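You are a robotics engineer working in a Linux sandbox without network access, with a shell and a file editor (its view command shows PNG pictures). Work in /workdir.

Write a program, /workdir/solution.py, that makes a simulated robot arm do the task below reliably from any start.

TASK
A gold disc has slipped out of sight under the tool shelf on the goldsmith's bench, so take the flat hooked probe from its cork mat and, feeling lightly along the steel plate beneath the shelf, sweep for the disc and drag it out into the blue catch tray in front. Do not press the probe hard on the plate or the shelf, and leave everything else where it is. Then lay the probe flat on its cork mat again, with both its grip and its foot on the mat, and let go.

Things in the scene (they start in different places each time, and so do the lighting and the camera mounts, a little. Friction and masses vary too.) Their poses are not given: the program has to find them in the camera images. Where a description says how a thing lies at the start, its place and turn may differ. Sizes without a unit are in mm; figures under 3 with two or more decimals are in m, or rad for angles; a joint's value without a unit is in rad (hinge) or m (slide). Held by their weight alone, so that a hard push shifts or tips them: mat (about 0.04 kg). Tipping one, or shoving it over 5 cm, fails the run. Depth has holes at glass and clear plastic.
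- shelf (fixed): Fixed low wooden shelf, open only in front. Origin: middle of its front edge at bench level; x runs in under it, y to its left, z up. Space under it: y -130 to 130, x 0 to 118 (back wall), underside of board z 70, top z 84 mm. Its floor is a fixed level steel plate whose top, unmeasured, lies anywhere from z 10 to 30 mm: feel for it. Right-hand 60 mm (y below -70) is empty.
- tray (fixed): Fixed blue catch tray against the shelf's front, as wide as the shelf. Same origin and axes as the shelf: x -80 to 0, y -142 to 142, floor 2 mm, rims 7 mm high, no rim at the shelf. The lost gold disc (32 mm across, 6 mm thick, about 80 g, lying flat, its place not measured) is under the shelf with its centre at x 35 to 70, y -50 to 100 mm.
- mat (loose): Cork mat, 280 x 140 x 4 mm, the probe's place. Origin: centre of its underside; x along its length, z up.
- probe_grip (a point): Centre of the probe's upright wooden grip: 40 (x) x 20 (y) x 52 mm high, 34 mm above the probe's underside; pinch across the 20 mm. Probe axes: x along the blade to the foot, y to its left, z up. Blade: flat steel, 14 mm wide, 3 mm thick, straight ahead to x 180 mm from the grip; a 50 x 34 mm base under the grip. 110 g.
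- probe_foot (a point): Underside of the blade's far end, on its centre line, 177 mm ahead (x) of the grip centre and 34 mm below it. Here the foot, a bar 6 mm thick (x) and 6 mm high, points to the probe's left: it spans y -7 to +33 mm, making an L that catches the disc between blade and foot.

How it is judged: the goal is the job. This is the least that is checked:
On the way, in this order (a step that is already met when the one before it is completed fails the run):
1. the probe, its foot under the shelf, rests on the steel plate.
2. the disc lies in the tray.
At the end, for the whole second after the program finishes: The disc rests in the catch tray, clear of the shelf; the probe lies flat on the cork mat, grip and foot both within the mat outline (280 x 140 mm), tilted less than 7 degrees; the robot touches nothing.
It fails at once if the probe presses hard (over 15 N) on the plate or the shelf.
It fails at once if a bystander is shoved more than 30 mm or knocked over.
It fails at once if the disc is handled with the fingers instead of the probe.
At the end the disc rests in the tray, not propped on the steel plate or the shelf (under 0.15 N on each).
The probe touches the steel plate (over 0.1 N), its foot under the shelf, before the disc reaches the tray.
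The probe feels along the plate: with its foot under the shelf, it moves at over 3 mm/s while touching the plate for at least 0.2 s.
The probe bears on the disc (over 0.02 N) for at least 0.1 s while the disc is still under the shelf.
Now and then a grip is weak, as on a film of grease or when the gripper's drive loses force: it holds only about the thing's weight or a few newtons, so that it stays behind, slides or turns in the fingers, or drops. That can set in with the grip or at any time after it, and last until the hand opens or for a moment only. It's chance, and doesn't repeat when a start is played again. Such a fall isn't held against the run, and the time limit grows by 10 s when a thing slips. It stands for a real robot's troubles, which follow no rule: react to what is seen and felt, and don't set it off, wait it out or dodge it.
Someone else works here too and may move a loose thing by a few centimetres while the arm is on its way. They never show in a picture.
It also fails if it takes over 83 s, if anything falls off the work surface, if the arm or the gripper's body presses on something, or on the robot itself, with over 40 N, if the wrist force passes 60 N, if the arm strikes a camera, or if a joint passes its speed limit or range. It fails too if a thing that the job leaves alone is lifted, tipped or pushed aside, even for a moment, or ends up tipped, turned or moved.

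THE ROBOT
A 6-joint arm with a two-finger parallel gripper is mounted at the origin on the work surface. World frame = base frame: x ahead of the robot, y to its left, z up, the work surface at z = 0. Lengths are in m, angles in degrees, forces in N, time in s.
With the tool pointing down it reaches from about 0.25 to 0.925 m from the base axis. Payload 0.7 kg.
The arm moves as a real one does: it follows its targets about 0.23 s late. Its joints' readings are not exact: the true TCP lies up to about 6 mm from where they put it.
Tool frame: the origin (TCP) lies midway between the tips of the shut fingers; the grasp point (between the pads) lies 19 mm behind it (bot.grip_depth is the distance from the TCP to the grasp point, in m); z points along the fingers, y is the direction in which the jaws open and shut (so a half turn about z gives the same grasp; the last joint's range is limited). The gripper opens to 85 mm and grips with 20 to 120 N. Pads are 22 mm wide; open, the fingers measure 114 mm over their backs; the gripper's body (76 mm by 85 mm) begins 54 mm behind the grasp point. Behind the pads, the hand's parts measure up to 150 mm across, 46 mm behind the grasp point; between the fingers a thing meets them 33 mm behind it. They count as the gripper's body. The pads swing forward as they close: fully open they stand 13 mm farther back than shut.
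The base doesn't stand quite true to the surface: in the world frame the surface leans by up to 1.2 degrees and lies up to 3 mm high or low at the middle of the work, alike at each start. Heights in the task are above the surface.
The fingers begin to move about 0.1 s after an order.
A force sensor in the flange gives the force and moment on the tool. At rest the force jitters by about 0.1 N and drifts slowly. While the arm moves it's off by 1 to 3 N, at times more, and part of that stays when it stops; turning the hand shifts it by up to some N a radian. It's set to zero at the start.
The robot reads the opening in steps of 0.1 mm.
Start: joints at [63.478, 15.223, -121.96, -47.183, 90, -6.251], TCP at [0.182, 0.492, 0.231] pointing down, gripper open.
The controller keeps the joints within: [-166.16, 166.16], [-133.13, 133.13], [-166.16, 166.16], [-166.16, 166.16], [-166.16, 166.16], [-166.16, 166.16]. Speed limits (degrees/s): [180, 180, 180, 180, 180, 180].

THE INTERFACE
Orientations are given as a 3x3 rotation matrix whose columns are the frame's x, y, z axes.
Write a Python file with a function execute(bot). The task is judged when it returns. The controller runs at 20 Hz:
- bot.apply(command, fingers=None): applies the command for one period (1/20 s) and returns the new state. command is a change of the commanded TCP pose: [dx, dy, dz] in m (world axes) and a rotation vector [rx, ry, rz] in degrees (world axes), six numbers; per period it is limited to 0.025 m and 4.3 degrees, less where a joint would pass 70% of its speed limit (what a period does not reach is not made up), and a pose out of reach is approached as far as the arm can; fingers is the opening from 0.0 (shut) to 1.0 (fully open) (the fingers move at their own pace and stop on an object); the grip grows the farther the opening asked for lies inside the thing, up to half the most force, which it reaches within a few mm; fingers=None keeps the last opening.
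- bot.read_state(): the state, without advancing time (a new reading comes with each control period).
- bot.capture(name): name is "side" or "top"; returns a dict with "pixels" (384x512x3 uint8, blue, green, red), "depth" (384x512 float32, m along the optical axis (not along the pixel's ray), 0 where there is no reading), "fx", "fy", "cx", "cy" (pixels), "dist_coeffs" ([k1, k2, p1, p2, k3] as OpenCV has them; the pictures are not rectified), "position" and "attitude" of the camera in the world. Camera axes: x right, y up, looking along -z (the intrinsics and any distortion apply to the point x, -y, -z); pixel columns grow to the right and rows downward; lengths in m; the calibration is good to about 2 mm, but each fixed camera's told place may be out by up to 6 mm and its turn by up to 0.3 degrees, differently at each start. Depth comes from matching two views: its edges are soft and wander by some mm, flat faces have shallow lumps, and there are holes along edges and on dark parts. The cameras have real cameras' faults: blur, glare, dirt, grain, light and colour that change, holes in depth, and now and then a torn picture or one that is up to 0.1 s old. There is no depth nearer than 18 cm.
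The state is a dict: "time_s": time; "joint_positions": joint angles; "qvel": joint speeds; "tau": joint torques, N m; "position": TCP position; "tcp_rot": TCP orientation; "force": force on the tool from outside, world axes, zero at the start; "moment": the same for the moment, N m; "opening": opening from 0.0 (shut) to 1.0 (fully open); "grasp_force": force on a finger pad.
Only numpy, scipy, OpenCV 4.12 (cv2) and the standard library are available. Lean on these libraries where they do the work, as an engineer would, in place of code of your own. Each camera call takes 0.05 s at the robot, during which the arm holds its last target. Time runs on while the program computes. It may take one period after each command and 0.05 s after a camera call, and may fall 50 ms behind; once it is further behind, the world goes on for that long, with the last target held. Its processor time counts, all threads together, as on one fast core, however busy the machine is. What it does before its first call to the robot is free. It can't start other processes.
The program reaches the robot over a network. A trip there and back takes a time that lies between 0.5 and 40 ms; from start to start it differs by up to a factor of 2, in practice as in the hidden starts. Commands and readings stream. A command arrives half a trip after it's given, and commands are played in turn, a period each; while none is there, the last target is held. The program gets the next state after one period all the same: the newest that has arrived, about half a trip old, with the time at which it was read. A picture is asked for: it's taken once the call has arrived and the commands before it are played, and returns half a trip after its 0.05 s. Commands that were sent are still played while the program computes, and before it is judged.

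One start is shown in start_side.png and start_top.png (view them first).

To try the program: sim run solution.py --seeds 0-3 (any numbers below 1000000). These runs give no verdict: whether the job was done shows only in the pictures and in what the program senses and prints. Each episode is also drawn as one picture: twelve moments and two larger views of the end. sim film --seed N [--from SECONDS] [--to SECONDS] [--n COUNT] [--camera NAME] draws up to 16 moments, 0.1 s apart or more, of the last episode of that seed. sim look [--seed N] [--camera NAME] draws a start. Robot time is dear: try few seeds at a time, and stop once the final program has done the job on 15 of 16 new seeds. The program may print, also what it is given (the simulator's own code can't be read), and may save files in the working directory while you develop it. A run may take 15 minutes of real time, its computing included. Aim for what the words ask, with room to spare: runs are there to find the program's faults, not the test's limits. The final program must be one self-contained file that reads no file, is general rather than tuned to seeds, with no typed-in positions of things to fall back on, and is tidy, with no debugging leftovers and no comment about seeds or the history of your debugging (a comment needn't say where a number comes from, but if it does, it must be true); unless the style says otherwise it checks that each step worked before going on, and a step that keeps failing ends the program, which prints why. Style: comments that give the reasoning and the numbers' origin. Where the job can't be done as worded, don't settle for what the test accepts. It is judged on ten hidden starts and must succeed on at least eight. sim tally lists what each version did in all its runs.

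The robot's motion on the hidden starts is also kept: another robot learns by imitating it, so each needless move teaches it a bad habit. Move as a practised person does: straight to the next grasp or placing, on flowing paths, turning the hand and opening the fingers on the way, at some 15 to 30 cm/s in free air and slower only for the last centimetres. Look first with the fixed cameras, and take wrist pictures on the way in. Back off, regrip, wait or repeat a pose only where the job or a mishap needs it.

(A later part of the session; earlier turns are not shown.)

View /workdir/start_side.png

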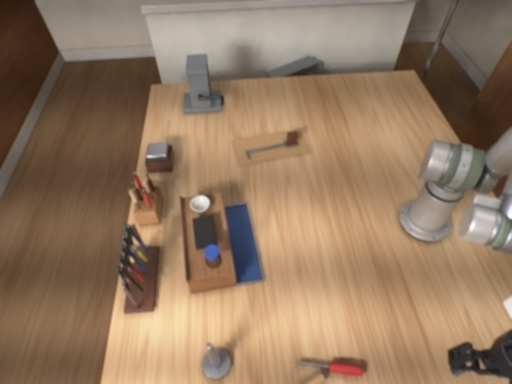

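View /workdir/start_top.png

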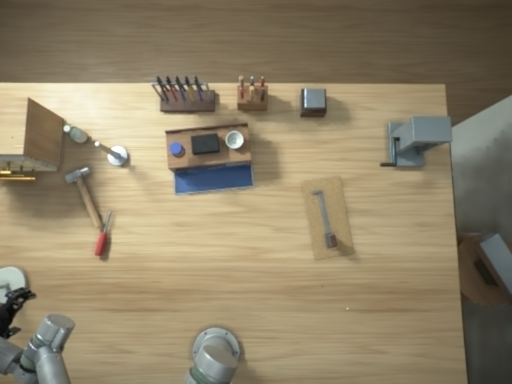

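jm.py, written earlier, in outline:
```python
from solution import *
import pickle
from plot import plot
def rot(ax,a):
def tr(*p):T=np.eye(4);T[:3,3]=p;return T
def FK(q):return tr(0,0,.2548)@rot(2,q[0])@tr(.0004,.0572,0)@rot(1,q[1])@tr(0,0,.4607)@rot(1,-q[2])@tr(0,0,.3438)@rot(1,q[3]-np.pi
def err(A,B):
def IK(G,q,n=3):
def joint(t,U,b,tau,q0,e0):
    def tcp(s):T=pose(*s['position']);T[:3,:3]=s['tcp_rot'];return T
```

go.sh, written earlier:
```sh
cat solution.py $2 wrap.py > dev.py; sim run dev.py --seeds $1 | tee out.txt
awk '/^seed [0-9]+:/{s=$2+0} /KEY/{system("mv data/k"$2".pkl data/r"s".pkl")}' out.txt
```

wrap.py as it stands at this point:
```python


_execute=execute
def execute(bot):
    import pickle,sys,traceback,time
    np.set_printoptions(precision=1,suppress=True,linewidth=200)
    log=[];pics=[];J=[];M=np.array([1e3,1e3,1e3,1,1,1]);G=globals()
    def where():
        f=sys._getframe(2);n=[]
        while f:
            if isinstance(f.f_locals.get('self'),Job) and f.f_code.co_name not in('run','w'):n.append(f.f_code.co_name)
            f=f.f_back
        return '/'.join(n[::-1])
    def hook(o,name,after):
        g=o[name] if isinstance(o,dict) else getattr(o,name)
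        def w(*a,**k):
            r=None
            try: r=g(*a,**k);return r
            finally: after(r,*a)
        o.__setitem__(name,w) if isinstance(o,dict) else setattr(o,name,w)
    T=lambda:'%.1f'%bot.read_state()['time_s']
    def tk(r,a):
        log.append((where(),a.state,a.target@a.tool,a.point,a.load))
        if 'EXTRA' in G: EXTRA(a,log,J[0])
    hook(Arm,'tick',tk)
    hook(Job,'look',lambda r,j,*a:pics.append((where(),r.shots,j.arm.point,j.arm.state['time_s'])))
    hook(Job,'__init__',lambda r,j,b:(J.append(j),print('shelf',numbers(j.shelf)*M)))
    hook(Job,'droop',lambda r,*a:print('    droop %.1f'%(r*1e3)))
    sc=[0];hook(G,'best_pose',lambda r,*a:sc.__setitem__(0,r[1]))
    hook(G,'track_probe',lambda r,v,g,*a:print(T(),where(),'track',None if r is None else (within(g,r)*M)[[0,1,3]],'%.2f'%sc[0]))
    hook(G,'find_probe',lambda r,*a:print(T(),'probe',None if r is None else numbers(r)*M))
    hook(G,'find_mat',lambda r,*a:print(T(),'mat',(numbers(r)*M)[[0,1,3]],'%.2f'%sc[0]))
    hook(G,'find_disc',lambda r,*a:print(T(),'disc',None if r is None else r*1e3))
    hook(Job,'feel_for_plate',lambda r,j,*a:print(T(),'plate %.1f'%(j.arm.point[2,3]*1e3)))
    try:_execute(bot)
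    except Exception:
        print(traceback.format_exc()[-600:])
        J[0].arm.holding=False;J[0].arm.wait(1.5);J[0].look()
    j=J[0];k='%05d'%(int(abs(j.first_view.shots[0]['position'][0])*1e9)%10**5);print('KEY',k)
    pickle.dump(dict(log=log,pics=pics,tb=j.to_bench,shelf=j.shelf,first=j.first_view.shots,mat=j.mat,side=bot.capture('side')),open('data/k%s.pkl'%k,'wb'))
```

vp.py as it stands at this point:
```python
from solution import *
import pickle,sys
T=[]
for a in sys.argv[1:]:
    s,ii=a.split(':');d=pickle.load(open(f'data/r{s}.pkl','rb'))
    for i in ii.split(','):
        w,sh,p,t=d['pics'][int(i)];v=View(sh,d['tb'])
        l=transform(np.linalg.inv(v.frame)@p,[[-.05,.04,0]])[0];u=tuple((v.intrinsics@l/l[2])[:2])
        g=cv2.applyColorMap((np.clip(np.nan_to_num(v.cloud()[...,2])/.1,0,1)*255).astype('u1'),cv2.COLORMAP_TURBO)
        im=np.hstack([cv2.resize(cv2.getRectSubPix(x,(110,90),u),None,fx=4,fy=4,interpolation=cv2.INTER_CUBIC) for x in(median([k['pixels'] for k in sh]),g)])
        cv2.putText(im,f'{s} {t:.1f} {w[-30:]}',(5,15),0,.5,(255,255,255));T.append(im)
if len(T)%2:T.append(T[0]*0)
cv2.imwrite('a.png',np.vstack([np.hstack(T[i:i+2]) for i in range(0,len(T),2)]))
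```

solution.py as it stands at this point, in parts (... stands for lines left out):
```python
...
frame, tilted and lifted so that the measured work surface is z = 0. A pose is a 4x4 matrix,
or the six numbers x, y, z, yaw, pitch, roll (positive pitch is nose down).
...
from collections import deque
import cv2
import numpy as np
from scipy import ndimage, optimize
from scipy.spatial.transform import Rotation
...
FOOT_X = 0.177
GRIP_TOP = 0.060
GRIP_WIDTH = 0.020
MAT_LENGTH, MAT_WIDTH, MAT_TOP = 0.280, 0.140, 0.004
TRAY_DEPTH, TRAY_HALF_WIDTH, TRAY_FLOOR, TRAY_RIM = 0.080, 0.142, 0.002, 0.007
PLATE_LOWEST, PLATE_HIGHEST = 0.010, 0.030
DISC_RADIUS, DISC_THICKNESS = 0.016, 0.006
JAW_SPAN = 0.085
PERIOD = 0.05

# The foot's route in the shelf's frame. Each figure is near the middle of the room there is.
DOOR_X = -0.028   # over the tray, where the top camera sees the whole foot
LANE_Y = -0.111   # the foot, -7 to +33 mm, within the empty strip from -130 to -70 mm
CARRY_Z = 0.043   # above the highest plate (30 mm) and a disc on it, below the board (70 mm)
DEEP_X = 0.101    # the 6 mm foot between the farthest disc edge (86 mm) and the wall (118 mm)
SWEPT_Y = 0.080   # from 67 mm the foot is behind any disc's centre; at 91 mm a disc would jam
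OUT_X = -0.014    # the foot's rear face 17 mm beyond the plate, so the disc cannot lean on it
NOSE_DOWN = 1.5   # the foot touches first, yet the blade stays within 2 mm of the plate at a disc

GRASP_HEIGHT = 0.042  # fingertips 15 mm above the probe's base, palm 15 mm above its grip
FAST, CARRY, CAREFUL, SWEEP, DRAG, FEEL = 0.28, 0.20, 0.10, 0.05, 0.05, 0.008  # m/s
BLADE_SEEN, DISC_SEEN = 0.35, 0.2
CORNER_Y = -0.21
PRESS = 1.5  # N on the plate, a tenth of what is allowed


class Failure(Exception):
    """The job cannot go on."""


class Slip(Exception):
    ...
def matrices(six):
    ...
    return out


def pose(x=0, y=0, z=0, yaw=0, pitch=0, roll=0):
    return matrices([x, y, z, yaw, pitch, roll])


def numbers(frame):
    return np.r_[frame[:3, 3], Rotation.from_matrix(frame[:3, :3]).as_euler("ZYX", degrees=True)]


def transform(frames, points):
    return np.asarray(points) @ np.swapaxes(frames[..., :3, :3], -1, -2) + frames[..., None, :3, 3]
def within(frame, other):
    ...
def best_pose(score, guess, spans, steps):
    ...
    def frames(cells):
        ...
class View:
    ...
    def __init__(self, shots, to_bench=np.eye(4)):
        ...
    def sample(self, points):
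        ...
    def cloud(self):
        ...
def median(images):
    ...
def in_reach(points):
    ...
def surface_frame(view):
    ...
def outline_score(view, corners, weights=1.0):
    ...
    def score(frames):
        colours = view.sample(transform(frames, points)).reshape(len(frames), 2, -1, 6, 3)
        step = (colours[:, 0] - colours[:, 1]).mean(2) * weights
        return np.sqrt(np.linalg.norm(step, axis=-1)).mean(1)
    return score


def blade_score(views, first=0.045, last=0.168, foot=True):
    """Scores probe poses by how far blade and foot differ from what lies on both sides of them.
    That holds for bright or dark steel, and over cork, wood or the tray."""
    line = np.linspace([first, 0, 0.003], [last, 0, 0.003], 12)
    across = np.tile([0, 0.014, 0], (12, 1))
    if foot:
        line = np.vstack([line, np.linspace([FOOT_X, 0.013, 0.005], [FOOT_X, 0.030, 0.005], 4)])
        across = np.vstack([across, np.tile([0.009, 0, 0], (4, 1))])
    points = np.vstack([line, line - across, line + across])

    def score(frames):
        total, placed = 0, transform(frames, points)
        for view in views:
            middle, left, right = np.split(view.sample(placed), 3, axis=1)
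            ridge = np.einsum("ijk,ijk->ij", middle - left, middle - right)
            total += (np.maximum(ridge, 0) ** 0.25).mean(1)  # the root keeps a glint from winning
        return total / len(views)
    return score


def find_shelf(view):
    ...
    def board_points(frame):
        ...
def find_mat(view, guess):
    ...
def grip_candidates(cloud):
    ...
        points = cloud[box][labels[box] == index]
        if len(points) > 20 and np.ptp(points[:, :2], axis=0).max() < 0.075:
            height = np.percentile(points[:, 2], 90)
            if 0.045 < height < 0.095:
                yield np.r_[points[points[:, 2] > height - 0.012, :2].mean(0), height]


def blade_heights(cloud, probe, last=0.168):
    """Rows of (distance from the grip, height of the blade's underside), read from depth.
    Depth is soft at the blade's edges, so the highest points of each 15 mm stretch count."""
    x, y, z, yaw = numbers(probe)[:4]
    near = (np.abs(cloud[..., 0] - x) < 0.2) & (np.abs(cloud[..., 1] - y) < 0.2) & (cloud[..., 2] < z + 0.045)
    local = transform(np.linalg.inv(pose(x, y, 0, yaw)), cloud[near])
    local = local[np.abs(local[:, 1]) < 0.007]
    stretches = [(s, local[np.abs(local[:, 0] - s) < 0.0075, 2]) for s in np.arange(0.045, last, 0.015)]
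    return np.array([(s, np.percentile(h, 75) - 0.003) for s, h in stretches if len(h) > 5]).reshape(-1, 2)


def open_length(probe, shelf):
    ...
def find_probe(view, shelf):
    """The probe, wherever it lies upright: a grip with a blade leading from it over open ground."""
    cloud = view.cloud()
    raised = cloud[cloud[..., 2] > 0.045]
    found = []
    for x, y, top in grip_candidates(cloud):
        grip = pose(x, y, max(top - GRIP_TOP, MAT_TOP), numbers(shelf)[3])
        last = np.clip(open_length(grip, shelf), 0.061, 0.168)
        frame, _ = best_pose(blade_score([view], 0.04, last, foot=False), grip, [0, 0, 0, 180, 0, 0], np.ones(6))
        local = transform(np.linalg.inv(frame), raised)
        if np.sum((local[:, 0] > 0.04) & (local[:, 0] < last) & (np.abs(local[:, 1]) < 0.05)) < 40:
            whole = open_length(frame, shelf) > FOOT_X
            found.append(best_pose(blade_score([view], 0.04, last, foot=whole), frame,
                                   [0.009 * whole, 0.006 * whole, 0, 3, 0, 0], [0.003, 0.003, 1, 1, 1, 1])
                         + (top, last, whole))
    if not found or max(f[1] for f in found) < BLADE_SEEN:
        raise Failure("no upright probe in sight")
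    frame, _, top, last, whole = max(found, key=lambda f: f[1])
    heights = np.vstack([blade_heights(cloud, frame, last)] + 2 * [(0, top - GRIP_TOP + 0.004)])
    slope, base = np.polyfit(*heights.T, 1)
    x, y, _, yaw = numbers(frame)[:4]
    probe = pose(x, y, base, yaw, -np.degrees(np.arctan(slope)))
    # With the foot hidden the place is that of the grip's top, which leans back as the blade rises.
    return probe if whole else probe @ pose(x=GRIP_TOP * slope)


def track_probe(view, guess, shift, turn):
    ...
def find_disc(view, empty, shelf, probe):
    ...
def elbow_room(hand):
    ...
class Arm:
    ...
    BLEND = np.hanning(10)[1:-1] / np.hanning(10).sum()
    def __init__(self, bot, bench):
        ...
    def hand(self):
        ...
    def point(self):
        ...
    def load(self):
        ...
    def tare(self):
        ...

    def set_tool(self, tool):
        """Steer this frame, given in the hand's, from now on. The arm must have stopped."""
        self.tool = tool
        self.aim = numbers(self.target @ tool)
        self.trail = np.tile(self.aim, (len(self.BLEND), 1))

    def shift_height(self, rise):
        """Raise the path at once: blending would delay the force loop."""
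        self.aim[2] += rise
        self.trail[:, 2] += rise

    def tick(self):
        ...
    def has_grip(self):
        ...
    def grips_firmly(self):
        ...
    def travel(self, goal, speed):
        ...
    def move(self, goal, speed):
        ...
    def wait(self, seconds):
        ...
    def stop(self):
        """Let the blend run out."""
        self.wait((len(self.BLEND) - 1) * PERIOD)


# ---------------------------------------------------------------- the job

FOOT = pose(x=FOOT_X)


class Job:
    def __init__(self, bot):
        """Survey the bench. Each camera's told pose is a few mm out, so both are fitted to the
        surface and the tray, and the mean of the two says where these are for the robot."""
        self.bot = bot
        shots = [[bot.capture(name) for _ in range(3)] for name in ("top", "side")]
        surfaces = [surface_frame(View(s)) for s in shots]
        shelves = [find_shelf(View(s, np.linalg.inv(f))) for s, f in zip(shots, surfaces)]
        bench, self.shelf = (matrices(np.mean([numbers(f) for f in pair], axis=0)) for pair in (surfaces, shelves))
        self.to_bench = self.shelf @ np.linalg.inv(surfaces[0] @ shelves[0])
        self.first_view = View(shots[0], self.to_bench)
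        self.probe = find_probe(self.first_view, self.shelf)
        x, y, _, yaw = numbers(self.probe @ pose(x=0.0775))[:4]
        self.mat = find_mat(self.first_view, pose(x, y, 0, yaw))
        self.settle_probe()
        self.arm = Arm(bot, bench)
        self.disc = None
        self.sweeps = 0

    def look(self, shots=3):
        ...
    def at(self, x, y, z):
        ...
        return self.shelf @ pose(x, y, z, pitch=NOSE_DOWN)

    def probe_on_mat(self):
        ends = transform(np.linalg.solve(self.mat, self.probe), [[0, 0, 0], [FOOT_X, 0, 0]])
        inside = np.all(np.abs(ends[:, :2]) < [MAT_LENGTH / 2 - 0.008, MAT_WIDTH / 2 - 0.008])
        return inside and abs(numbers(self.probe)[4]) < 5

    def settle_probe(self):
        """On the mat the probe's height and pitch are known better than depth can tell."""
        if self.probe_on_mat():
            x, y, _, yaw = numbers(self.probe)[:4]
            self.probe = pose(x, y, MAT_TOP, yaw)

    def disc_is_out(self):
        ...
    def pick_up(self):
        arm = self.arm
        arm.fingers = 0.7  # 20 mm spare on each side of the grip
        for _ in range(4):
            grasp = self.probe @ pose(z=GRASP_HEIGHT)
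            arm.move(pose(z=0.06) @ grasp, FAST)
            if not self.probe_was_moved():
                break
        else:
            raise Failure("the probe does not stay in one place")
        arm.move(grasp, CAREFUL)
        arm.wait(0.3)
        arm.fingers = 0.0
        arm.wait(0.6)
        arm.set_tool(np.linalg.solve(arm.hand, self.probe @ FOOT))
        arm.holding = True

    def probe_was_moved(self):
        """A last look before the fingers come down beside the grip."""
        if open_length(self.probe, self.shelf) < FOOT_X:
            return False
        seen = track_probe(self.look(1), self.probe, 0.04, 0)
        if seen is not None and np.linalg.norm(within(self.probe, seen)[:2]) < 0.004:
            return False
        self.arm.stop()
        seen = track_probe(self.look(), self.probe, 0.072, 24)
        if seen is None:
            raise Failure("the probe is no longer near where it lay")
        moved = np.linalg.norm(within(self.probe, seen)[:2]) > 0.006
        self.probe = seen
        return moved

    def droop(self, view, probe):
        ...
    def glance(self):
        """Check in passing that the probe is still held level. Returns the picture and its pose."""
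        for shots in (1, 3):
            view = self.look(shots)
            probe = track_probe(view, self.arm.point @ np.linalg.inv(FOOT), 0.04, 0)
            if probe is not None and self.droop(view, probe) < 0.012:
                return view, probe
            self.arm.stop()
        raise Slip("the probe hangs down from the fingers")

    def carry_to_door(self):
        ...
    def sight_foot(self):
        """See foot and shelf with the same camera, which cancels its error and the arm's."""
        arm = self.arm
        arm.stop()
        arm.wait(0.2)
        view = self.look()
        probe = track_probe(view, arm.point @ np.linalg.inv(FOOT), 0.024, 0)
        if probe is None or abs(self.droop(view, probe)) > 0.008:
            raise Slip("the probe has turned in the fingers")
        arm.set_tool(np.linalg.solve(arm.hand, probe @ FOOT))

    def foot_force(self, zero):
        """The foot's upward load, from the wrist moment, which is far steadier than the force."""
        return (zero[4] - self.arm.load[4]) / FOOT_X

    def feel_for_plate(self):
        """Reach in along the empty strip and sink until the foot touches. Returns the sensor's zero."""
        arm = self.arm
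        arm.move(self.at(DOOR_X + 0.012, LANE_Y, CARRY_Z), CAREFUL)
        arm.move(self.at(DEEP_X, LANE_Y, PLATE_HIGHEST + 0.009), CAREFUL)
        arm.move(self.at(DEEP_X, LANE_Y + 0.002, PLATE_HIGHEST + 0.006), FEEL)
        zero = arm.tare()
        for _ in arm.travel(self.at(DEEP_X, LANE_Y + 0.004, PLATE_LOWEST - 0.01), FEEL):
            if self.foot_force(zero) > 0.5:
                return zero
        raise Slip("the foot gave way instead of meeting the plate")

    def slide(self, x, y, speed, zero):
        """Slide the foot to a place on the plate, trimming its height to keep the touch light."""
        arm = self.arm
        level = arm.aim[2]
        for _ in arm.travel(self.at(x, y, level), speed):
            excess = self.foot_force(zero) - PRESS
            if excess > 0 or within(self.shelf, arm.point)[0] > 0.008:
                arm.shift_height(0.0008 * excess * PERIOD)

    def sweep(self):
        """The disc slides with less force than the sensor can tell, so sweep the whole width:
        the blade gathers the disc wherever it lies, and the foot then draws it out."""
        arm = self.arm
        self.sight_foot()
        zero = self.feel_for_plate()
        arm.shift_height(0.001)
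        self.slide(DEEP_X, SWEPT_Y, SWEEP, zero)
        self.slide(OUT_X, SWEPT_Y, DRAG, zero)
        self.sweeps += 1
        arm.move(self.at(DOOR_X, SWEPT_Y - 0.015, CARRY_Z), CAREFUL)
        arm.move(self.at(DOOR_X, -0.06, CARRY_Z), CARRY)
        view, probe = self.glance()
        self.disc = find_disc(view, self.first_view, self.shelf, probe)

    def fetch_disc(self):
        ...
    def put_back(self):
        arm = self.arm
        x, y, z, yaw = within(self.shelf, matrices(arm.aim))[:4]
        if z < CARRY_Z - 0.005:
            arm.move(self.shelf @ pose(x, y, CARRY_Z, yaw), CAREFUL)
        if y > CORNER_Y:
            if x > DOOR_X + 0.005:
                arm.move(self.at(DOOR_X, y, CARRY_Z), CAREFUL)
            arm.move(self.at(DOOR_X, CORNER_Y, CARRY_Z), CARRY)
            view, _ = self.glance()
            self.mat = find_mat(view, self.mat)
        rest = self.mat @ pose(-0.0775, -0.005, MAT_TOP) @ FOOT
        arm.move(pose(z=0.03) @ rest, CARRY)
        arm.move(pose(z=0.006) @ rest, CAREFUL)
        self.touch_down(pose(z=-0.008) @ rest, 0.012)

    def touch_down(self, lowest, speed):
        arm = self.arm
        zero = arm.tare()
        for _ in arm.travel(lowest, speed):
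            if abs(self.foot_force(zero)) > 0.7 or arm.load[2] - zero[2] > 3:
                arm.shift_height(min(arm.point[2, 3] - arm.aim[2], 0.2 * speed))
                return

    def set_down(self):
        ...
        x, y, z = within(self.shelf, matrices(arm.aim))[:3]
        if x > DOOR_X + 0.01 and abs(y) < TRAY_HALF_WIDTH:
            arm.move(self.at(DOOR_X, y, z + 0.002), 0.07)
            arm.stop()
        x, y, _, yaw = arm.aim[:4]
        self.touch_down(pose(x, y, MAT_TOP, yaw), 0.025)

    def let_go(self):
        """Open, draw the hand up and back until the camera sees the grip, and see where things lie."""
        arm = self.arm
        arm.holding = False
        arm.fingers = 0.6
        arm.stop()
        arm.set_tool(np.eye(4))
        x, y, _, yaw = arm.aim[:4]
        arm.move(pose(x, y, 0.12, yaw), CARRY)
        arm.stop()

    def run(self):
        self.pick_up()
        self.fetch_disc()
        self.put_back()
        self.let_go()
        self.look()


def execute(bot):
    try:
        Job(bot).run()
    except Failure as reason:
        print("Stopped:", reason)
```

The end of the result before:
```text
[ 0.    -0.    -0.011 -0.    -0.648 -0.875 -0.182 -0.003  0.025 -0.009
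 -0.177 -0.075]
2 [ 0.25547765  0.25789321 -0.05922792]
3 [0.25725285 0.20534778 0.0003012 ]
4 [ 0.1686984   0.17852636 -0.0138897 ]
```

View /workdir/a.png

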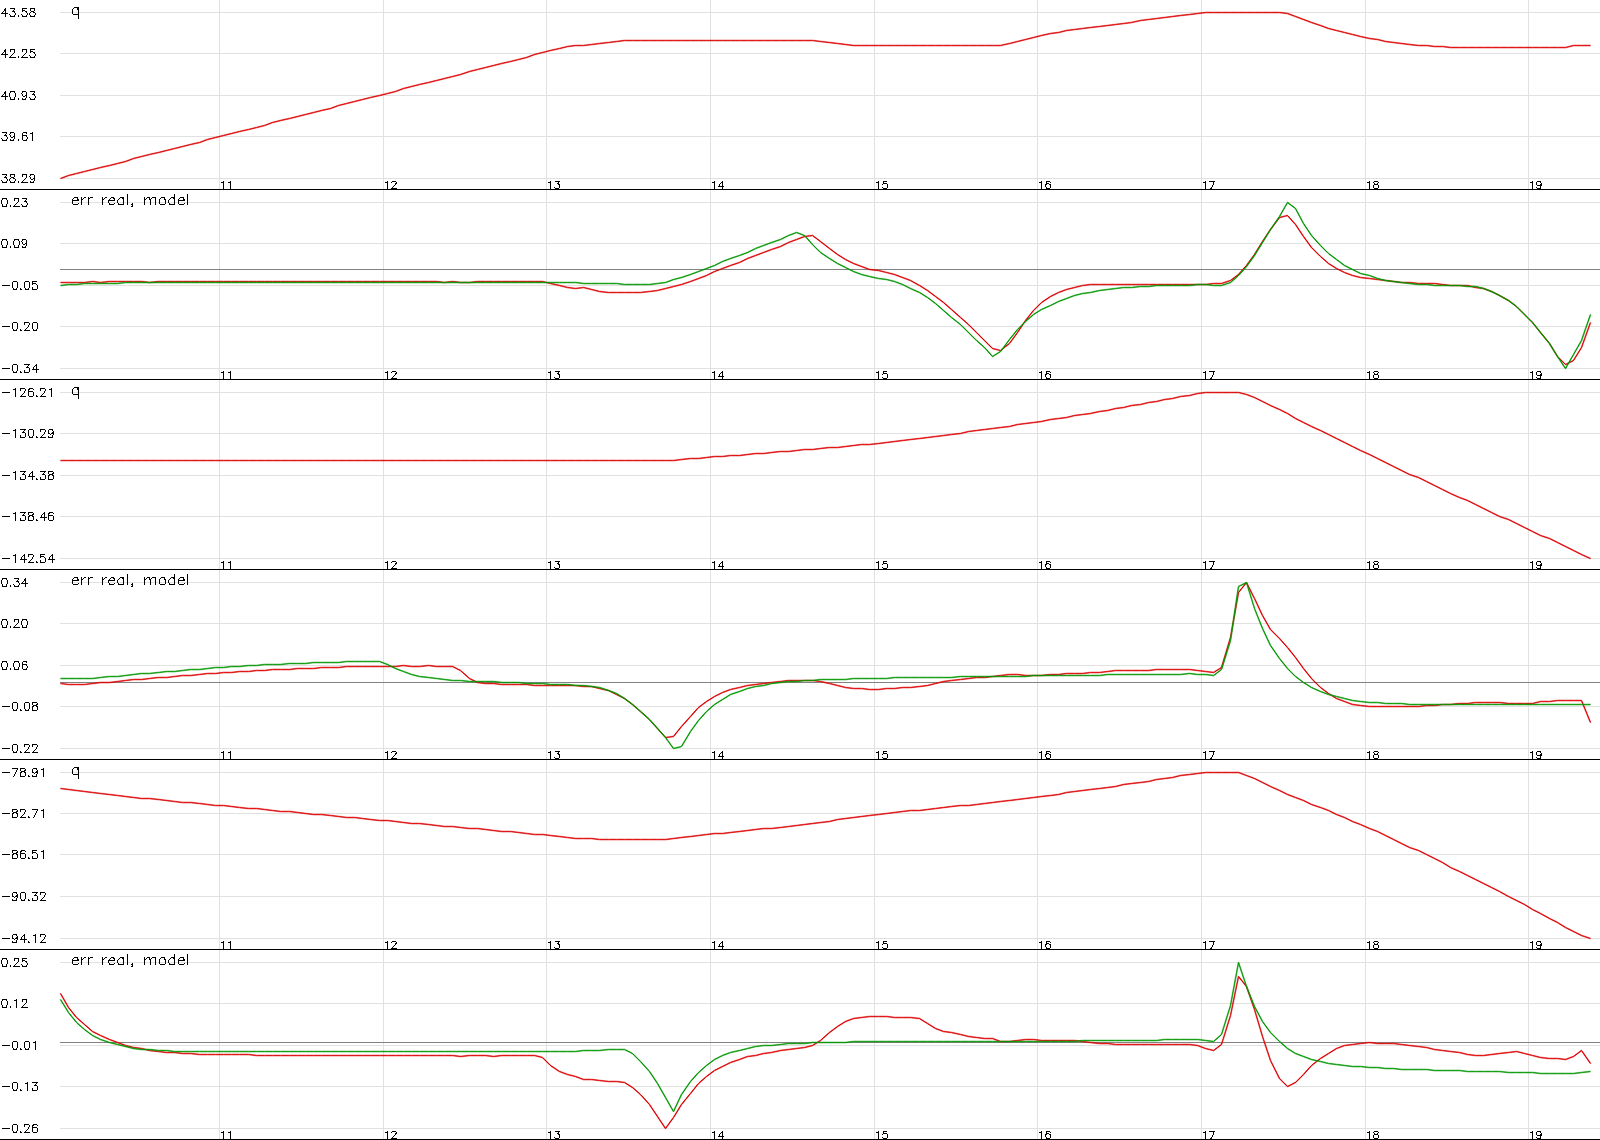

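```bash
cd /workdir; cat > fake.py <<'E'
from jm import *
from multiprocessing import Pool
B=np.radians([.12,.25,.25,.17,.08,.1]);TAU=np.array([.25,.25,.21,.18,.2,.2])
class Bot:
    grip_depth=.0187
    def __init__(s,shelf,h,rng):
        s.sh,s.h,s.rng=shelf,h,rng;s.tool=pose(x=.177,z=-.042);s.t2f=np.linalg.inv(pose(z=-.0187,roll=180))@s.tool
        s.G=shelf@pose(.03,LANE_Y,.04,pitch=1.5)@np.linalg.inv(s.t2f);q=np.radians([0,40,-140,-90,90,0])
        for _ in range(6):q=IK(s.G,q,1)
        s.q=q.copy();s.r=q.copy();s.u=q;s.I=0*q;s.buf=[q]*9;s.sl=rng.uniform(-.008,.008,2);s.log=[];s.F=0;s.t=0;s.inv=np.linalg.inv(shelf)
    def read_state(s):
        T=FK(s.q);return dict(time_s=s.t,position=T[:3,3],tcp_rot=T[:3,:3],force=np.zeros(3),moment=T[:3,1]*s.F*.177+s.rng.normal(0,.012,3),opening=.23,grasp_force=60)
    def apply(s,c,f):
        s.G[:3,3]+=c[:3];s.G[:3,:3]=Rotation.from_rotvec(c[3:],degrees=True).as_matrix()@s.G[:3,:3]
        u=IK(s.G,s.u);s.buf+=[s.u+(u-s.u)*k/5 for k in range(1,6)];s.u=u;s.t+=.05
        for _ in range(5):
            s.r+=(s.buf.pop(0)-s.r)*.01/.135;s.I+=(s.r-s.q)*.01/TAU;c=s.r+s.I;s.q=np.clip(s.q,c-B,c+B)
        p=(s.inv@FK(s.q)@s.t2f)[:3,3];g=p[2]-s.h-s.sl@p[:2];s.F=max(0,-g*2300)*(p[0]>-.003);s.log.append((*p,g))
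        return s.read_state()
def trial(a):
    mode,ki,kp,press,vs,vd,seed=a;rng=np.random.default_rng(seed)
    sh=pose(rng.uniform(.53,.63),rng.uniform(.04,.22),0,rng.uniform(-8,8));b=Bot(sh,rng.uniform(.01,.03),rng);arm=Arm(b,np.eye(4));arm.set_tool(b.tool)
    at=lambda x,y,z:sh@pose(x,y,z,pitch=1.5);F=lambda:-arm.load[4]/.177
    arm.move(at(DEEP_X,LANE_Y,.039),.1);arm.move(at(DEEP_X,LANE_Y,b.h+.007),.03)
    for _ in arm.travel(at(DEEP_X,LANE_Y,0),.008):
        if F()>.5:break
    n=len(b.log);lv=arm.aim[2];pl=arm.point[2,3];last=0;tot=np.zeros(6)
    D=np.array([0,0,1,0,0,0.]) if mode==0 else np.r_[.7*sh[:2,0],1,0,-57.3/.344,0]
    for g,v in((at(DEEP_X,SWEPT_Y,lv),vs),(at(OUT_X,SWEPT_Y,lv),vd)):
        for _ in arm.travel(matrices(numbers(g)+tot),v):
            z=arm.point[2,3]
            pl=z+F()/2300 if F()>.3 else min(pl,z)
            e=pl-z-press/2300;u=ki*.05*e+kp*(e-last);last=e
            arm.aim+=u*D;arm.trail+=u*D;tot+=u*D
    l=np.array(b.log[n:]);l=l[l[:,0]>.01];g=l[:,3]*1e3
    return g.max(),-g.min()*2.3,(g<0).mean()
if __name__=='__main__':
  with Pool(4) as P:
    for c in [(0,1.8,0,1.5,.05,.05),(0,.6,0,2,.05,.05),(0,1,.5,2,.05,.05),(1,1.5,0,2,.05,.05),(1,2,.5,2,.05,.05),(1,3,.7,2,.05,.05),(1,1,.7,2,.05,.05),(1,2,1,2,.05,.05),(1,2,.7,2,.08,.08),(1,2,.7,2,.04,.04)]:
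        r=np.array(P.map(trial,[c+(s,) for s in range(16)]));print(c,'gap',r[:,0].mean().round(1),r[:,0].max().round(1),'F',r[:,1].mean().round(1),r[:,1].max().round(1),'touch',r[:,2].mean().round(2))
E
OMP_NUM_THREADS=1 python3 fake.py
```

```text
(0, 1.8, 0, 1.5, 0.05, 0.05) gap 2.7 4.0 F 11.0 13.3 touch 0.76
(0, 0.6, 0, 2, 0.05, 0.05) gap 0.6 1.8 F 11.4 13.3 touch 0.95
(0, 1, 0.5, 2, 0.05, 0.05) gap 1.0 1.7 F 10.8 12.0 touch 0.94
(1, 1.5, 0, 2, 0.05, 0.05) gap 0.6 2.9 F 9.8 11.6 touch 0.93
(1, 2, 0.5, 2, 0.05, 0.05) gap 0.4 1.8 F 9.2 10.9 touch 0.96
(1, 3, 0.7, 2, 0.05, 0.05) gap 0.6 1.5 F 9.0 10.8 touch 0.94
(1, 1, 0.7, 2, 0.05, 0.05) gap -0.1 1.4 F 9.4 11.5 touch 0.98
(1, 2, 1, 2, 0.05, 0.05) gap 0.4 1.4 F 9.0 11.0 touch 0.96
(1, 2, 0.7, 2, 0.08, 0.08) gap 0.3 2.1 F 9.6 11.4 touch 0.96
(1, 2, 0.7, 2, 0.04, 0.04) gap 0.3 1.2 F 8.7 10.1 touch 0.98
```

```bash
cd /workdir; python3 - <<'E'
s=open('fake.py').read()
s=s.replace("vs,vd,seed=a","vs,vd,kick,slow,seed=a")
s=s.replace("(at(OUT_X,SWEPT_Y,lv),vd)):\n","(at(DEEP_X-.006,SWEPT_Y,lv),slow),(at(OUT_X,SWEPT_Y,lv),vd)):\n        if v is slow:arm.aim+=kick*D;arm.trail+=kick*D;tot+=kick*D\n")
s=s.replace("c=s.r+s.I;","c=s.r+s.I+s.F*np.radians([0,-.008,.006,-.02,0,0]);")
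a=s.index("for c in [");b=s.index("]:\n",a)
s=s[:a]+"for c in [(0,1.8,0,1.5,.05,.05,0,.051)]+[(1,ki,.8,1.5,.05,.05,k,sl) for ki in(1.5,2.5) for k in(0,.001,.002) for sl in(.051,.012)"+s[b:]
open('fake.py','w').write(s)
E
OMP_NUM_THREADS=1 python3 fake.py
```

```text
(0, 1.8, 0, 1.5, 0.05, 0.05, 0, 0.051) gap 2.8 4.1 F 9.8 11.8 touch 0.8
(1, 1.5, 0.8, 1.5, 0.05, 0.05, 0, 0.051) gap 0.1 1.8 F 7.1 8.5 touch 0.97
(1, 1.5, 0.8, 1.5, 0.05, 0.05, 0, 0.012) gap 0.1 1.6 F 6.9 8.0 touch 0.98
(1, 1.5, 0.8, 1.5, 0.05, 0.05, 0.001, 0.051) gap 0.3 2.0 F 6.5 7.7 touch 0.97
(1, 1.5, 0.8, 1.5, 0.05, 0.05, 0.001, 0.012) gap 0.2 1.7 F 6.5 7.7 touch 0.97
(1, 1.5, 0.8, 1.5, 0.05, 0.05, 0.002, 0.051) gap 0.9 2.2 F 6.2 7.7 touch 0.87
(1, 1.5, 0.8, 1.5, 0.05, 0.05, 0.002, 0.012) gap 0.7 1.8 F 6.3 7.7 touch 0.88
(1, 2.5, 0.8, 1.5, 0.05, 0.05, 0, 0.051) gap 0.2 1.8 F 7.0 8.4 touch 0.97
(1, 2.5, 0.8, 1.5, 0.05, 0.05, 0, 0.012) gap 0.2 1.6 F 6.7 7.7 touch 0.97
(1, 2.5, 0.8, 1.5, 0.05, 0.05, 0.001, 0.051) gap 0.4 1.8 F 6.4 7.6 touch 0.96
(1, 2.5, 0.8, 1.5, 0.05, 0.05, 0.001, 0.012) gap 0.3 1.6 F 6.3 7.5 touch 0.96
(1, 2.5, 0.8, 1.5, 0.05, 0.05, 0.002, 0.051) gap 0.8 1.8 F 6.1 7.5 touch 0.89
(1, 2.5, 0.8, 1.5, 0.05, 0.05, 0.002, 0.012) gap 0.7 1.6 F 6.3 7.5 touch 0.89
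```

```bash
cd /workdir; cat > ed.py <<'E'
import re
class Ed:
    def __init__(s): s.t=open('solution.py').read()
    def rep(s,a,b):
        assert s.t.count(a)==1,(a,s.t.count(a));s.t=s.t.replace(a,b)
    def fn(s,name,new):
        m=re.search(r'^( *)def %s\(.*\n(?:\1 .*\n|\n(?=\1 ))*'%name,s.t,re.M);s.t=s.t[:m.start()]+new+s.t[m.end():]
    def save(s): open('solution.py','w').write(re.sub(r'\n\n\n+(    def )',r'\n\n\1',s.t))
E
python3 - <<'E'
from ed import Ed
e=Ed()
e.rep("CARRY_Z = 0.043","CARRY_Z = 0.046");e.rep("DOOR_X = -0.028","DOOR_X = -0.035")
e.fn('blade_score','''def blade_score(view, first, last=0.168, foot=True):
    """Scores probe poses by how far blade and foot differ from what lies on both sides of them.
    That holds for bright or dark steel, and over cork, wood or the tray. Any blade that runs on
    beyond the foot counts against a pose, so a rim or a scratch cannot pass for the foot."""
    line = np.linspace([first, 0, 0.003], [last, 0, 0.003], 12)
    across, weights = 12 * [[0, 0.014, 0]], np.full(12, 1 / 12)
    if foot:
        line = np.vstack([line, np.linspace([FOOT_X, 0.013, 0.005], [FOOT_X, 0.030, 0.005], 4),
                          np.linspace([0.188, 0, 0.003], [0.196, 0, 0.003], 3)])
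        across += 4 * [[0.009, 0, 0]] + 3 * [[0, 0.014, 0]]
        weights = np.r_[np.ones(16), -np.ones(3)] / 16
    points = np.vstack([line, line - across, line + across])

    def score(frames):
        middle, left, right = np.split(view.sample(transform(frames, points)), 3, axis=1)
        ridge = np.einsum("ijk,ijk->ij", middle - left, middle - right)
        return np.maximum(ridge, 0) ** 0.25 @ weights  # the root keeps a glint from winning
    return score
''')
e.t=e.t.replace("blade_score([view]","blade_score(view")
e.fn('blade_heights','''def blade_points(cloud, probe):
    """Depth points on the blade's line, as (distance from the grip, height)."""
    x, y, z, yaw = numbers(probe)[:4]
    near = (np.abs(cloud[..., 0] - x) < 0.22) & (np.abs(cloud[..., 1] - y) < 0.22) & (cloud[..., 2] < z + 0.04)
    local = transform(np.linalg.inv(pose(x, y, 0, yaw)), cloud[near])
    return local[np.abs(local[:, 1]) < 0.007][:, [0, 2]].T


def blade_heights(cloud, probe, first, last=0.168):
    """Rows of (distance from the grip, height of the blade's underside), a row for each 15 mm.
    Depth blurs the narrow blade into the bench: its highest points read about 13 % low."""
    along, height = blade_points(cloud, probe)
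    stretches = [(s, height[np.abs(along - s) < 0.0075]) for s in np.arange(first, last, 0.015)]
    return np.array([(s, np.percentile(h, 75) / 0.87 - 0.003) for s, h in stretches if len(h) > 5]).reshape(-1, 2)


def blade_droop(cloud, probe):
    """How far the blade's outer half hangs below where it should be."""
    along, seen = blade_heights(cloud, probe, 0.105).T
    return np.median(probe[2, 3] + along * probe[2, 0] - seen) if len(along) else np.inf


def blade_end(cloud, probe):
    """Where depth says a raised blade ends, from the grip: the first gap of 8 mm in it."""
    along, height = blade_points(cloud, probe)
    along = np.r_[0.15, np.sort(along[(along > 0.15) & (height > 0.55 * (probe @ FOOT)[2, 3])]), np.inf]
    return along[np.argmax(np.diff(along) > 0.008)]
''')
e.rep("blade_heights(cloud, frame, last)","blade_heights(cloud, frame, 0.045, last)")
e.rep("\nFOOT = pose(x=FOOT_X)\n\n","")
e.rep("def numbers(frame):","FOOT = pose(x=FOOT_X)  # in the probe's frame\n\n\ndef numbers(frame):")
e.fn('droop','')
e.rep("self.droop(view, probe) < 0.012","blade_droop(view.cloud(), probe) < 0.010")
e.rep("abs(self.droop(view, probe)) > 0.008:\n            raise Slip(\"the probe has turned in the fingers\")\n","""abs(blade_droop(view.cloud(), probe)) > 0.006:
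            raise Slip("the probe has turned in the fingers")
        if abs(blade_end(view.cloud(), probe) - FOOT_X) > 0.010:
            raise Slip("colour and depth disagree on where the foot is")
""")
e.fn('shift_height','''    def shift(self, change):
        """Move the path at once, without the delay of blending."""
        self.aim += change
        self.trail += change

    def nod(self, rise):
        """Raise the foot with the fourth joint alone, which lies 0.34 m behind and 0.24 m above it.
        Shoulder and elbow stick when they reverse, so a straight lift would come late and jerk."""
        yaw = np.radians(self.aim[3])
        self.shift(rise / 0.34 * np.r_[0.24 * np.cos(yaw), 0.24 * np.sin(yaw), 0.34, 0, -np.degrees(1), 0])

    def halt(self):
        """Give up what is left of the path, which runs ahead of the arm."""
        self.aim = numbers(self.point)
        self.trail[2:] = self.aim
''')
e.fn('feel_for_plate','''    def feel_for_plate(self):
        """Reach in along the empty strip and sink until the foot touches. Returns the sensor's zero."""
        arm = self.arm
        zero = arm.tare()
        for x, z in ((DOOR_X + 0.018, CARRY_Z), (DEEP_X, PLATE_HIGHEST + 0.009)):
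            for _ in arm.travel(self.at(x, LANE_Y, z), CAREFUL):
                if np.linalg.norm((arm.load - zero)[3:]) > 0.25:  # about 1 N at the foot
                    arm.halt()
                    raise Slip("the probe met something on the way in")
        arm.move(self.at(DEEP_X, LANE_Y + 0.002, PLATE_HIGHEST + 0.006), FEEL)
        zero = arm.tare()
        for _ in arm.travel(self.at(DEEP_X, LANE_Y + 0.004, PLATE_LOWEST - 0.01), FEEL):
            if self.foot_force(zero) > 0.5:
                return zero
        raise Slip("the foot gave way instead of meeting the plate")
''')
e.fn('slide','''    def slide(self, corners, zero):
        """Slide the foot along the plate with a light touch. Each touch tells the plate's height,
        and a PI loop holds the foot just below that; past the plate's edge it keeps that height."""
        arm = self.arm
        plate = first_touch = arm.point[2, 3]
        last = 0.0
        for x, y in corners:
            arm.nod(0.001)  # joints that reverse at a corner press the foot down for a moment
            for _ in arm.travel(self.shelf @ pose(x, y, arm.aim[2], pitch=arm.aim[4]), SLIDE):
                force, height = self.foot_force(zero), arm.point[2, 3]
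                plate = height + force / FOOT_STIFFNESS if force > 0.4 else min(plate, height)
                if abs(plate - first_touch) > 0.006:
                    raise Slip("the probe gave way on the plate")
                excess = plate - height - PRESS / FOOT_STIFFNESS
                arm.nod(2.0 * excess * PERIOD + 0.8 * (excess - last))
                last = excess
''')
e.rep('''        arm.shift_height(0.001)
        self.slide(DEEP_X, SWEPT_Y, SWEEP, zero)
        self.slide(OUT_X, SWEPT_Y, DRAG, zero)
''','''        self.slide([(DEEP_X, SWEPT_Y), (OUT_X, SWEPT_Y)], zero)
''')
e.rep("SWEEP, DRAG, FEEL = 0.28, 0.20, 0.10, 0.05, 0.05, 0.008","SLIDE, FEEL = 0.28, 0.20, 0.10, 0.055, 0.008")
e.rep("PRESS = 1.5","FOOT_STIFFNESS = 2300  # N/m, measured by pressing the held probe's foot on the plate\nPRESS = 1.5")
e.rep("arm.shift_height(min(arm.point[2, 3] - arm.aim[2], 0.2 * speed))","arm.halt()")
e.rep("arm.move(pose(z=0.006) @ rest, CAREFUL)\n        self.touch_down(pose(z=-0.008) @ rest, 0.012)","arm.move(pose(z=0.004) @ rest, CAREFUL)\n        self.touch_down(pose(z=-0.008) @ rest, FEEL)")
e.fn('settle_probe','''    def resting(self, probe):
        """The probe as it must lie on bench, mat and tray, which is surer than depth: the lowest
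        its centre of mass (some 45 mm along the blade) can get without cutting into any of them."""
        x, y, _, yaw = numbers(probe)[:4]
        along = np.arange(-0.025, 0.181, 0.005)
        line = transform(pose(x, y, 0, yaw), np.outer(along, [1, 0, 0]))
        in_mat, in_shelf = (transform(np.linalg.inv(f), line)[:, :2] for f in (self.mat, self.shelf))
        on_mat = np.all(np.abs(in_mat) < [MAT_LENGTH / 2, MAT_WIDTH / 2], axis=1)
        in_tray = np.all(np.abs(in_shelf) < [TRAY_DEPTH, TRAY_HALF_WIDTH], axis=1)
        ground = np.select([np.r_[False, np.diff(in_tray)], in_tray, on_mat], [TRAY_RIM, TRAY_FLOOR, MAT_TOP])
        slope, base = optimize.linprog([0.045, 1], -np.vander(along, 2), -ground, bounds=(None, None)).x
        return pose(x, y, base, yaw, -np.degrees(slope))
''')
e.rep("self.settle_probe()","self.probe = self.resting(self.probe)")
e.rep("        self.probe = seen\n        return moved","""        if moved:
            self.mat = find_mat(view, self.mat)
            self.probe = self.resting(seen)
        return moved""")
e.rep("seen = track_probe(self.look(), self.probe, 0.072, 24)","view = self.look()\n        seen = track_probe(view, self.probe, 0.072, 24)")
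e.fn('let_go','''    def let_go(self):
        """Open, lift the hand clear of the grip, and see where probe, mat and disc lie."""
        arm = self.arm
        arm.holding = False
        arm.fingers = 0.6
        arm.stop()
        guess = self.resting(arm.point @ np.linalg.inv(FOOT))
        arm.set_tool(np.eye(4))
        arm.move(pose(z=HOVER) @ guess @ pose(z=GRASP_HEIGHT), CARRY)
        arm.stop()
        view = self.look()
        probe = track_probe(view, guess, 0.032, 12) if open_length(guess, self.shelf) > FOOT_X else None
        if probe is None:
            view, probe = self.search_from_aside()
        self.mat = find_mat(view, self.mat)
        self.probe = self.resting(probe) if open_length(probe, self.shelf) > FOOT_X else probe
        self.disc = find_disc(view, self.first_view, self.shelf, self.probe)

    def search_from_aside(self):
        """Swing the arm out of the top camera's way and find a probe that has fallen."""
        arm = self.arm
        above = pose(z=0.05) @ matrices(arm.aim)
        side = 1 if arm.aim[1] > self.first_view.frame[1, 3] - 0.08 else -1
        for swing in (22 * side, -22 * side):
            arm.move(pose(yaw=swing) @ above, FAST)
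            arm.wait(0.6)
            view = self.look()
            probe = find_probe(view, self.shelf)
            if probe is not None:
                return view, probe
        raise Failure("the probe has fallen and is nowhere to be seen upright")
''')
e.rep('raise Failure("no upright probe in sight")','return None')
e.rep("self.shelf)\n        x, y, _, yaw = numbers(self.probe @","self.shelf)\n        if self.probe is None:\n            raise Failure(\"no probe in sight\")\n        x, y, _, yaw = numbers(self.probe @")
e.rep("pose(z=0.06) @ grasp","pose(z=HOVER) @ grasp")
e.rep("FAST, CARRY,","HOVER = 0.065  # above the grasp; the fingertips then clear the grip's top by over 20 mm\nFAST, CARRY,")
e.fn('run','''    def run(self):
        for _ in range(5):
            try:
                self.pick_up()
                if not self.disc_is_out() and self.sweeps < 3:
                    self.fetch_disc()
                self.put_back()
            except Slip as reason:
                print("Gripping anew:", reason)
                self.set_down()
            self.let_go()
            if self.probe_on_mat() and self.disc_is_out():
                print("Done: the disc is in the tray and the probe is on its mat.")
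                return
            if self.probe_on_mat() and self.sweeps >= 3:
                raise Failure("three sweeps did not leave the disc free in the tray")
        raise Failure("the probe keeps slipping")
''')
e.save()
s=open('wrap.py').read()
s=s.replace("hook(Job,'droop',lambda r,*a:print('    droop %.1f'%(r*1e3)))","hook(G,'blade_droop',lambda r,*a:print('    droop %.1f'%(r*1e3)));hook(G,'blade_end',lambda r,*a:print('    end %.1f'%(r*1e3)))\n    def sl(r,j,c,z):\n        f=np.array([(z[4]-l[4][4])/.177 for l in log if 'slide' in l[0]]);print(T(),'slide max %.1f mean %.1f touch %.2f'%(f.max(),f.mean(),(f>.25).mean()),'j3 %.1f'%min(l[1]['joint_positions'][2] for l in log))\n    hook(Job,'slide',sl)")
open('wrap.py','w').write(s)
E
python3 - <<'E'
from solution import *
import pickle
np.set_printoptions(precision=1,suppress=True)
for s in range(3):
    d=pickle.load(open(f'data/r{s}.pkl','rb'))
    for w,sh,p,t in d['pics'][1:5]:
        v=View(sh,d['tb']);g=p@np.linalg.inv(FOOT);f=track_probe(v,g,.04,0)
        print(s,w[-12:],within(g,f)[:2]*1e3,np.r_[blade_droop(v.cloud(),f),blade_end(v.cloud(),f)]*1e3,blade_score(v,.085)(f[None])*100)
E
sed -i 's/| tee out.txt/> out.txt; grep -v -e drawn -e KEY -e printed: out.txt | sed "s,forces smoothed.*limit,,; s,fetch_disc\/,," | perl -0pe "s,\\n        (droop|end), \\$1,g"/' go.sh; cat go.sh
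```

```text
0 _door/glance [  6.  -10.8] [  2.6 185.1] [66.8]
0 _r [ 4.7 -1. ] [ -1.2 180.8] [46.4]
0 _r [ 5.  -0.8] [  1.1 181.1] [54.9]
1 _door/glance [ 4.9 -8.8] [  2.9 180.5] [56.4]
1 p/sight_foot [7.2 0.5] [  2.8 176.1] [72.]
1  [6.9 1.4] [  2.4 177.1] [71.4]
2 _door/glance [ 5.5 -6.5] [ -0.1 185.9] [66.]
2 p/sight_foot [4.7 2.9] [ -2.4 184.4] [89.3]
2 sweep/glance [-1.2  9.6] [  2.7 182.3] [83.9]
2 _back/glance [-0.8 10.5] [ -0.3 184. ] [70.3]
cat solution.py $2 wrap.py > dev.py; sim run dev.py --seeds $1 > out.txt; grep -v -e drawn -e KEY -e printed: out.txt | sed "s,forces smoothed.*limit,,; s,fetch_disc/,," | perl -0pe "s,\n        (droop|end), \$1,g"
awk '/^seed [0-9]+:/{s=$2+0} /KEY/{system("mv data/k"$2".pkl data/r"s".pkl")}' out.txt
```

```bash
cd /workdir; sed -i 's/probe) - FOOT_X) > 0.010/probe) - 0.180) > 0.012/; s/probe)) > 0.006:/probe)) > 0.007:/' solution.py; sed -i 's/ \$1,g"/ \\$1,g"/' go.sh; bash go.sh 0-5
```

```text
go.sh: line 1: perl: command not found
```

```bash
cd /workdir; cat > show.py <<'E'
import re,os
t=open('out.txt').read();open('all.txt','a').write(t);o=[]
for l in t.splitlines():
    m=re.match(r'seed (\d+):',l)
    if m:s=m[1]
    if 'KEY' in l:
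        f='data/k%s.pkl'%l.split()[1]
        if os.path.exists(f):os.rename(f,f'data/r{s}.pkl')
    elif 'printed:' not in l and ' drawn' not in l:o.append(l)
t='\n'.join(o)
t=re.sub(r'\n  peaks \(.*limit\)','',t);t=re.sub(r'\n +(droop|end)',r' \1',t);print(t.replace('fetch_disc/',''))
E
echo 'cat solution.py $2 wrap.py > dev.py; sim run dev.py --seeds $1 > out.txt; python3 show.py' > go.sh; python3 show.py; ls pics
```

```text
seed 0: ran (24.96 s, 0.24 s of it while the program computed): {'wrist_N': 8.92, 'joint_speed': 0.3}
    0.4 probe [ 380.4 -380.1    4.2   -1.7   -0.4    0. ]
    0.4 mat [ 467.1 -365.6   -2.1] 0.43
    shelf [542.1  58.    0.   -6.6   0.    0. ]
    3.7 pick_up/probe_was_moved track [0.8 0.1 0. ] 0.66
    6.4 carry_to_door/glance track [  4.5 -11.2  -0. ] 0.69 droop 3.3
    8.3 sweep/sight_foot track [ 3.8 -1.5 -0. ] 0.53 droop -0.3 end 181.3
    12.5 plate 21.1
    18.0 slide max 4.5 mean 1.8 touch 0.92 j3 -164.3
    19.1 sweep/glance track [ 0.9 11.7  0. ] 0.58 droop 2.0
    19.1 disc [-22. 104.]
    19.9 put_back/glance track [-42.5  11.4   0. ] 0.46 droop -2.6
    19.9 mat [ 467.  -365.6   -2. ] 0.42
    23.6 let_go track [-0.6  2.  -1.1] 0.57
    23.6 mat [ 467.7 -365.2   -2.5] 0.42
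    23.6 disc [-23. 104.]
    Done: the disc is in the tray and the probe is on its mat.
seed 1: ran (24.7 s, 0.23 s of it while the program computed): {'wrist_N': 11.33, 'joint_speed': 0.29}
    0.4 probe [ 392.3 -320.5    3.5   -4.    -1.7    0. ]
    0.4 mat [ 467.2 -314.3   -6.6] 0.36
    shelf [515.4 179.9   0.    6.    0.    0. ]
    3.5 pick_up/probe_was_moved track [-0.6 -0.1 -0. ] 0.62
    6.3 carry_to_door/glance track [ 6.3 -7.7  0. ] 0.58 droop 0.8
    8.3 sweep/sight_foot track [ 7.3 -0.2  0. ] 0.66 droop 3.4 end 175.2
    12.0 plate 25.1
    17.5 slide max 4.6 mean 1.9 touch 0.90 j3 -164.2
    18.5 sweep/glance track [ 0. 12.  0.] 0.65 droop 2.9
    18.5 disc [-33. 107.]
    19.3 put_back/glance track [ 0.8 11.6 -0. ] 0.64 droop 0.2
    19.4 mat [ 467.  -314.3   -6.5] 0.36
    23.3 let_go track [-4.   3.  -1.4] 0.59
    23.3 mat [ 474.4 -313.9   -7.3] 0.33
    23.4 disc [-33. 108.]
    Done: the disc is in the tray and the probe is on its mat.
seed 2: ran (25.85 s, 0.17 s of it while the program computed): {'wrist_N': 8.76, 'joint_speed': 0.25}
    0.4 probe [ 479.7 -274.2    3.3   -0.4   -1.1    0. ]
    0.4 mat [ 551.  -274.5    2. ] 0.42
    shelf [575.6 171.5   0.    3.8   0.    0. ]
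    3.4 pick_up/probe_was_moved track [ 0.1  0.  -0. ] 0.58
    6.1 carry_to_door/glance track [ 4.5 -5.7 -0. ] 0.68 droop 3.3
    8.0 sweep/sight_foot track [ 4.   2.9 -0. ] 0.87 droop -1.2 end 179.8
    13.3 plate 12.1
    18.8 slide max 4.8 mean 1.8 touch 0.96 j3 -155.0
    20.0 sweep/glance track [-0.6  8.9  0. ] 0.81 droop 5.9
    20.0 disc [-25. 101.]
    20.8 put_back/glance track [-0.9 10.5  0. ] 0.71 droop -0.5
    20.8 mat [ 551.1 -274.4    2.1] 0.42
    24.4 let_go track [-3.2  4.7 -2.5] 0.71
    24.5 mat [ 551.8 -274.     1.9] 0.36
    24.5 disc [-25. 101.]
    Done: the disc is in the tray and the probe is on its mat.
seed 3: ran (31.27 s, 0.23 s of it while the program computed): {'wrist_N': 6.66, 'joint_speed': 0.31}
    0.4 probe [ 386.7 -377.7    3.9   -8.5   -0.8    0. ]
    0.4 mat [ 470. -412.   -6.] 0.51
    shelf [541.3 116.8   0.    1.1   0.    0. ]
    3.7 pick_up/probe_was_moved track [ 0.1  0.3 -0. ] 0.58
    Gripping anew: the fingers lost their hold
    8.6 let_go track [ 0.6  6.8 -4.3] 0.54
    8.7 mat [ 471.4 -412.6   -5.7] 0.47
    8.7 disc None
    8.8 pick_up/probe_was_moved track [-0.9  0.8 -0. ] 0.54
    11.7 carry_to_door/glance track [  5.3 -11.   -0. ] 0.54 droop 2.9
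    13.7 sweep/sight_foot track [ 5.7  0.3 -0. ] 0.75 droop 1.7 end 179.5
    17.9 plate 21.0
    23.4 slide max 3.7 mean 1.9 touch 0.93 j3 -162.6
    24.5 sweep/glance track [1.2 8.4 0. ] 0.72 droop 2.9
    24.5 disc [-24. 101.]
    25.3 put_back/glance track [-24.4  12.1   0. ] 0.58 droop 10.8
    25.8 put_back/glance track [-2.7  4.1  0. ] 0.61 droop 5.2
    25.8 mat [ 470.2 -412.    -5.9] 0.50
    29.9 let_go track [-7.3 11.7 -6.3] 0.53
    29.9 mat [ 469.9 -412.    -6.2] 0.46
    29.9 disc [-25. 101.]
    Done: the disc is in the tray and the probe is on its mat.
seed 4: stopped at 0.37 s: the program stopped with an error, or used up its computing time (0.37 s, 0.06 s of it while the program computed): {'wrist_N': 0.01, 'joint_speed': 0.0}
    numpy/lib/_polynomial_impl.py:674: RuntimeWarning: invalid value encountered in divide
      lhs /= scale
    Traceback (most recent call last):
      File "/workdir/dev.py", line 763, in execute
        try:_execute(bot)
            ~~~~~~~~^^^^^
      File "/workdir/dev.py", line 723, in execute
        Job(bot).run()
        ~~~^^^^^
      File "/workdir/dev.py", line 743, in w
        try: r=g(*a,**k);return r
               ~^^^^^^^^
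      File "/workdir/dev.py", line 463, in __init__
        self.probe = find_probe(self.first_view, self.shelf)
                     ~~~~~~~~~~^^^^^^^^^^^^^^^^^^^^^^^^^^^^^
      File "/workdir/dev.py", line 743, in w
        try: r=g(*a,**k);return r
               ~^^^^^^^^
      File "/workdir/dev.py", line 304, in find_probe
        slope, base = np.polyfit(*heights.T, 1)
                      ~~~~~~~~~~^^^^^^^^^^^^^^^
    numpy.linalg.LinAlgError: SVD did not converge in Linear Least Squares
    
    During handling of the above exception, another exception occurred:
    
    Traceback (most recent call last):
      File "/workdir/dev.py", line 766, in execute
        J[0].arm.holding=False;J[0].arm.wait(1.5);J[0].look()
        ^^^^^^^^
    AttributeError: 'Job' object has no attribute 'arm'
    0.4 probe None
    shelf [627.2 161.3   0.   -5.7   0.    0. ]
    mpy/linalg/_linalg.py", line 2564, in lstsq
        x, resids, rank, s = _umath_linalg.lstsq(a, b, rcond,
                             ~~~~~~~~~~~~~~~~~~~^^^^^^^^^^^^^
                                                 signature=signature)
                                                 ^^^^^^^^^^^^^^^^^^^^
        raise LinAlgError("SVD did not converge in Linear Least Squares")
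    numpy.linalg.LinAlgError: SVD did not converge in Linear Least Squares
    
     ** On entry to DLASCL parameter number  4 had an illegal value
     ** On entry to DLASCL parameter number  4 had an illegal value
     ** On entry to DLASCL parameter number  4 had an illegal value
     ** On entry to DLASCL parameter number  4 had an illegal value
     ** On entry to DLASCL parameter number  5 had an illegal value
     ** On entry to DLASCL parameter number  4 had an illegal value
seed 5: ran (24.27 s, 0.24 s of it while the program computed): {'wrist_N': 8.21, 'joint_speed': 0.29}
    0.4 probe [ 397.2 -347.3    5.1    6.     0.     0. ]
    0.4 mat [ 473.9 -360.8    6. ] 0.33
    shelf [542.7  62.2   0.   -3.7   0.    0. ]
    3.6 pick_up/probe_was_moved track [-1.2 -0.9 -0. ] 0.57
    6.2 carry_to_door/glance track [ 5.4 -8.4 -0. ] 0.57 droop 3.8
    7.9 sweep/sight_foot track [ 6.  -2.5  0. ] 0.64 droop -2.8 end 184.6
    11.9 plate 22.4
    17.4 slide max 3.5 mean 1.8 touch 0.94 j3 -163.9
    18.5 sweep/glance track [ 2.6  9.8 -0. ] 0.64 droop 0.6
    18.5 disc [-24. 106.]
    19.3 put_back/glance track [ 1.9 12.4 -0. ] 0.52 droop 0.7
    19.4 mat [ 473.8 -360.9    6.2] 0.33
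    22.9 let_go track [-5.6  3.  -0.5] 0.56
    22.9 mat [ 476.8 -357.7    4.4] 0.36
    22.9 disc [-23. 106.]
    Done: the disc is in the tray and the probe is on its mat.
6 run
film_12_0.png
film_12_1.png
film_12_2.png
film_13_0.png
film_19_0.png
film_19_1.png
film_19_2.png
film_19_3.png
film_19_5.png
film_9_1.png
```

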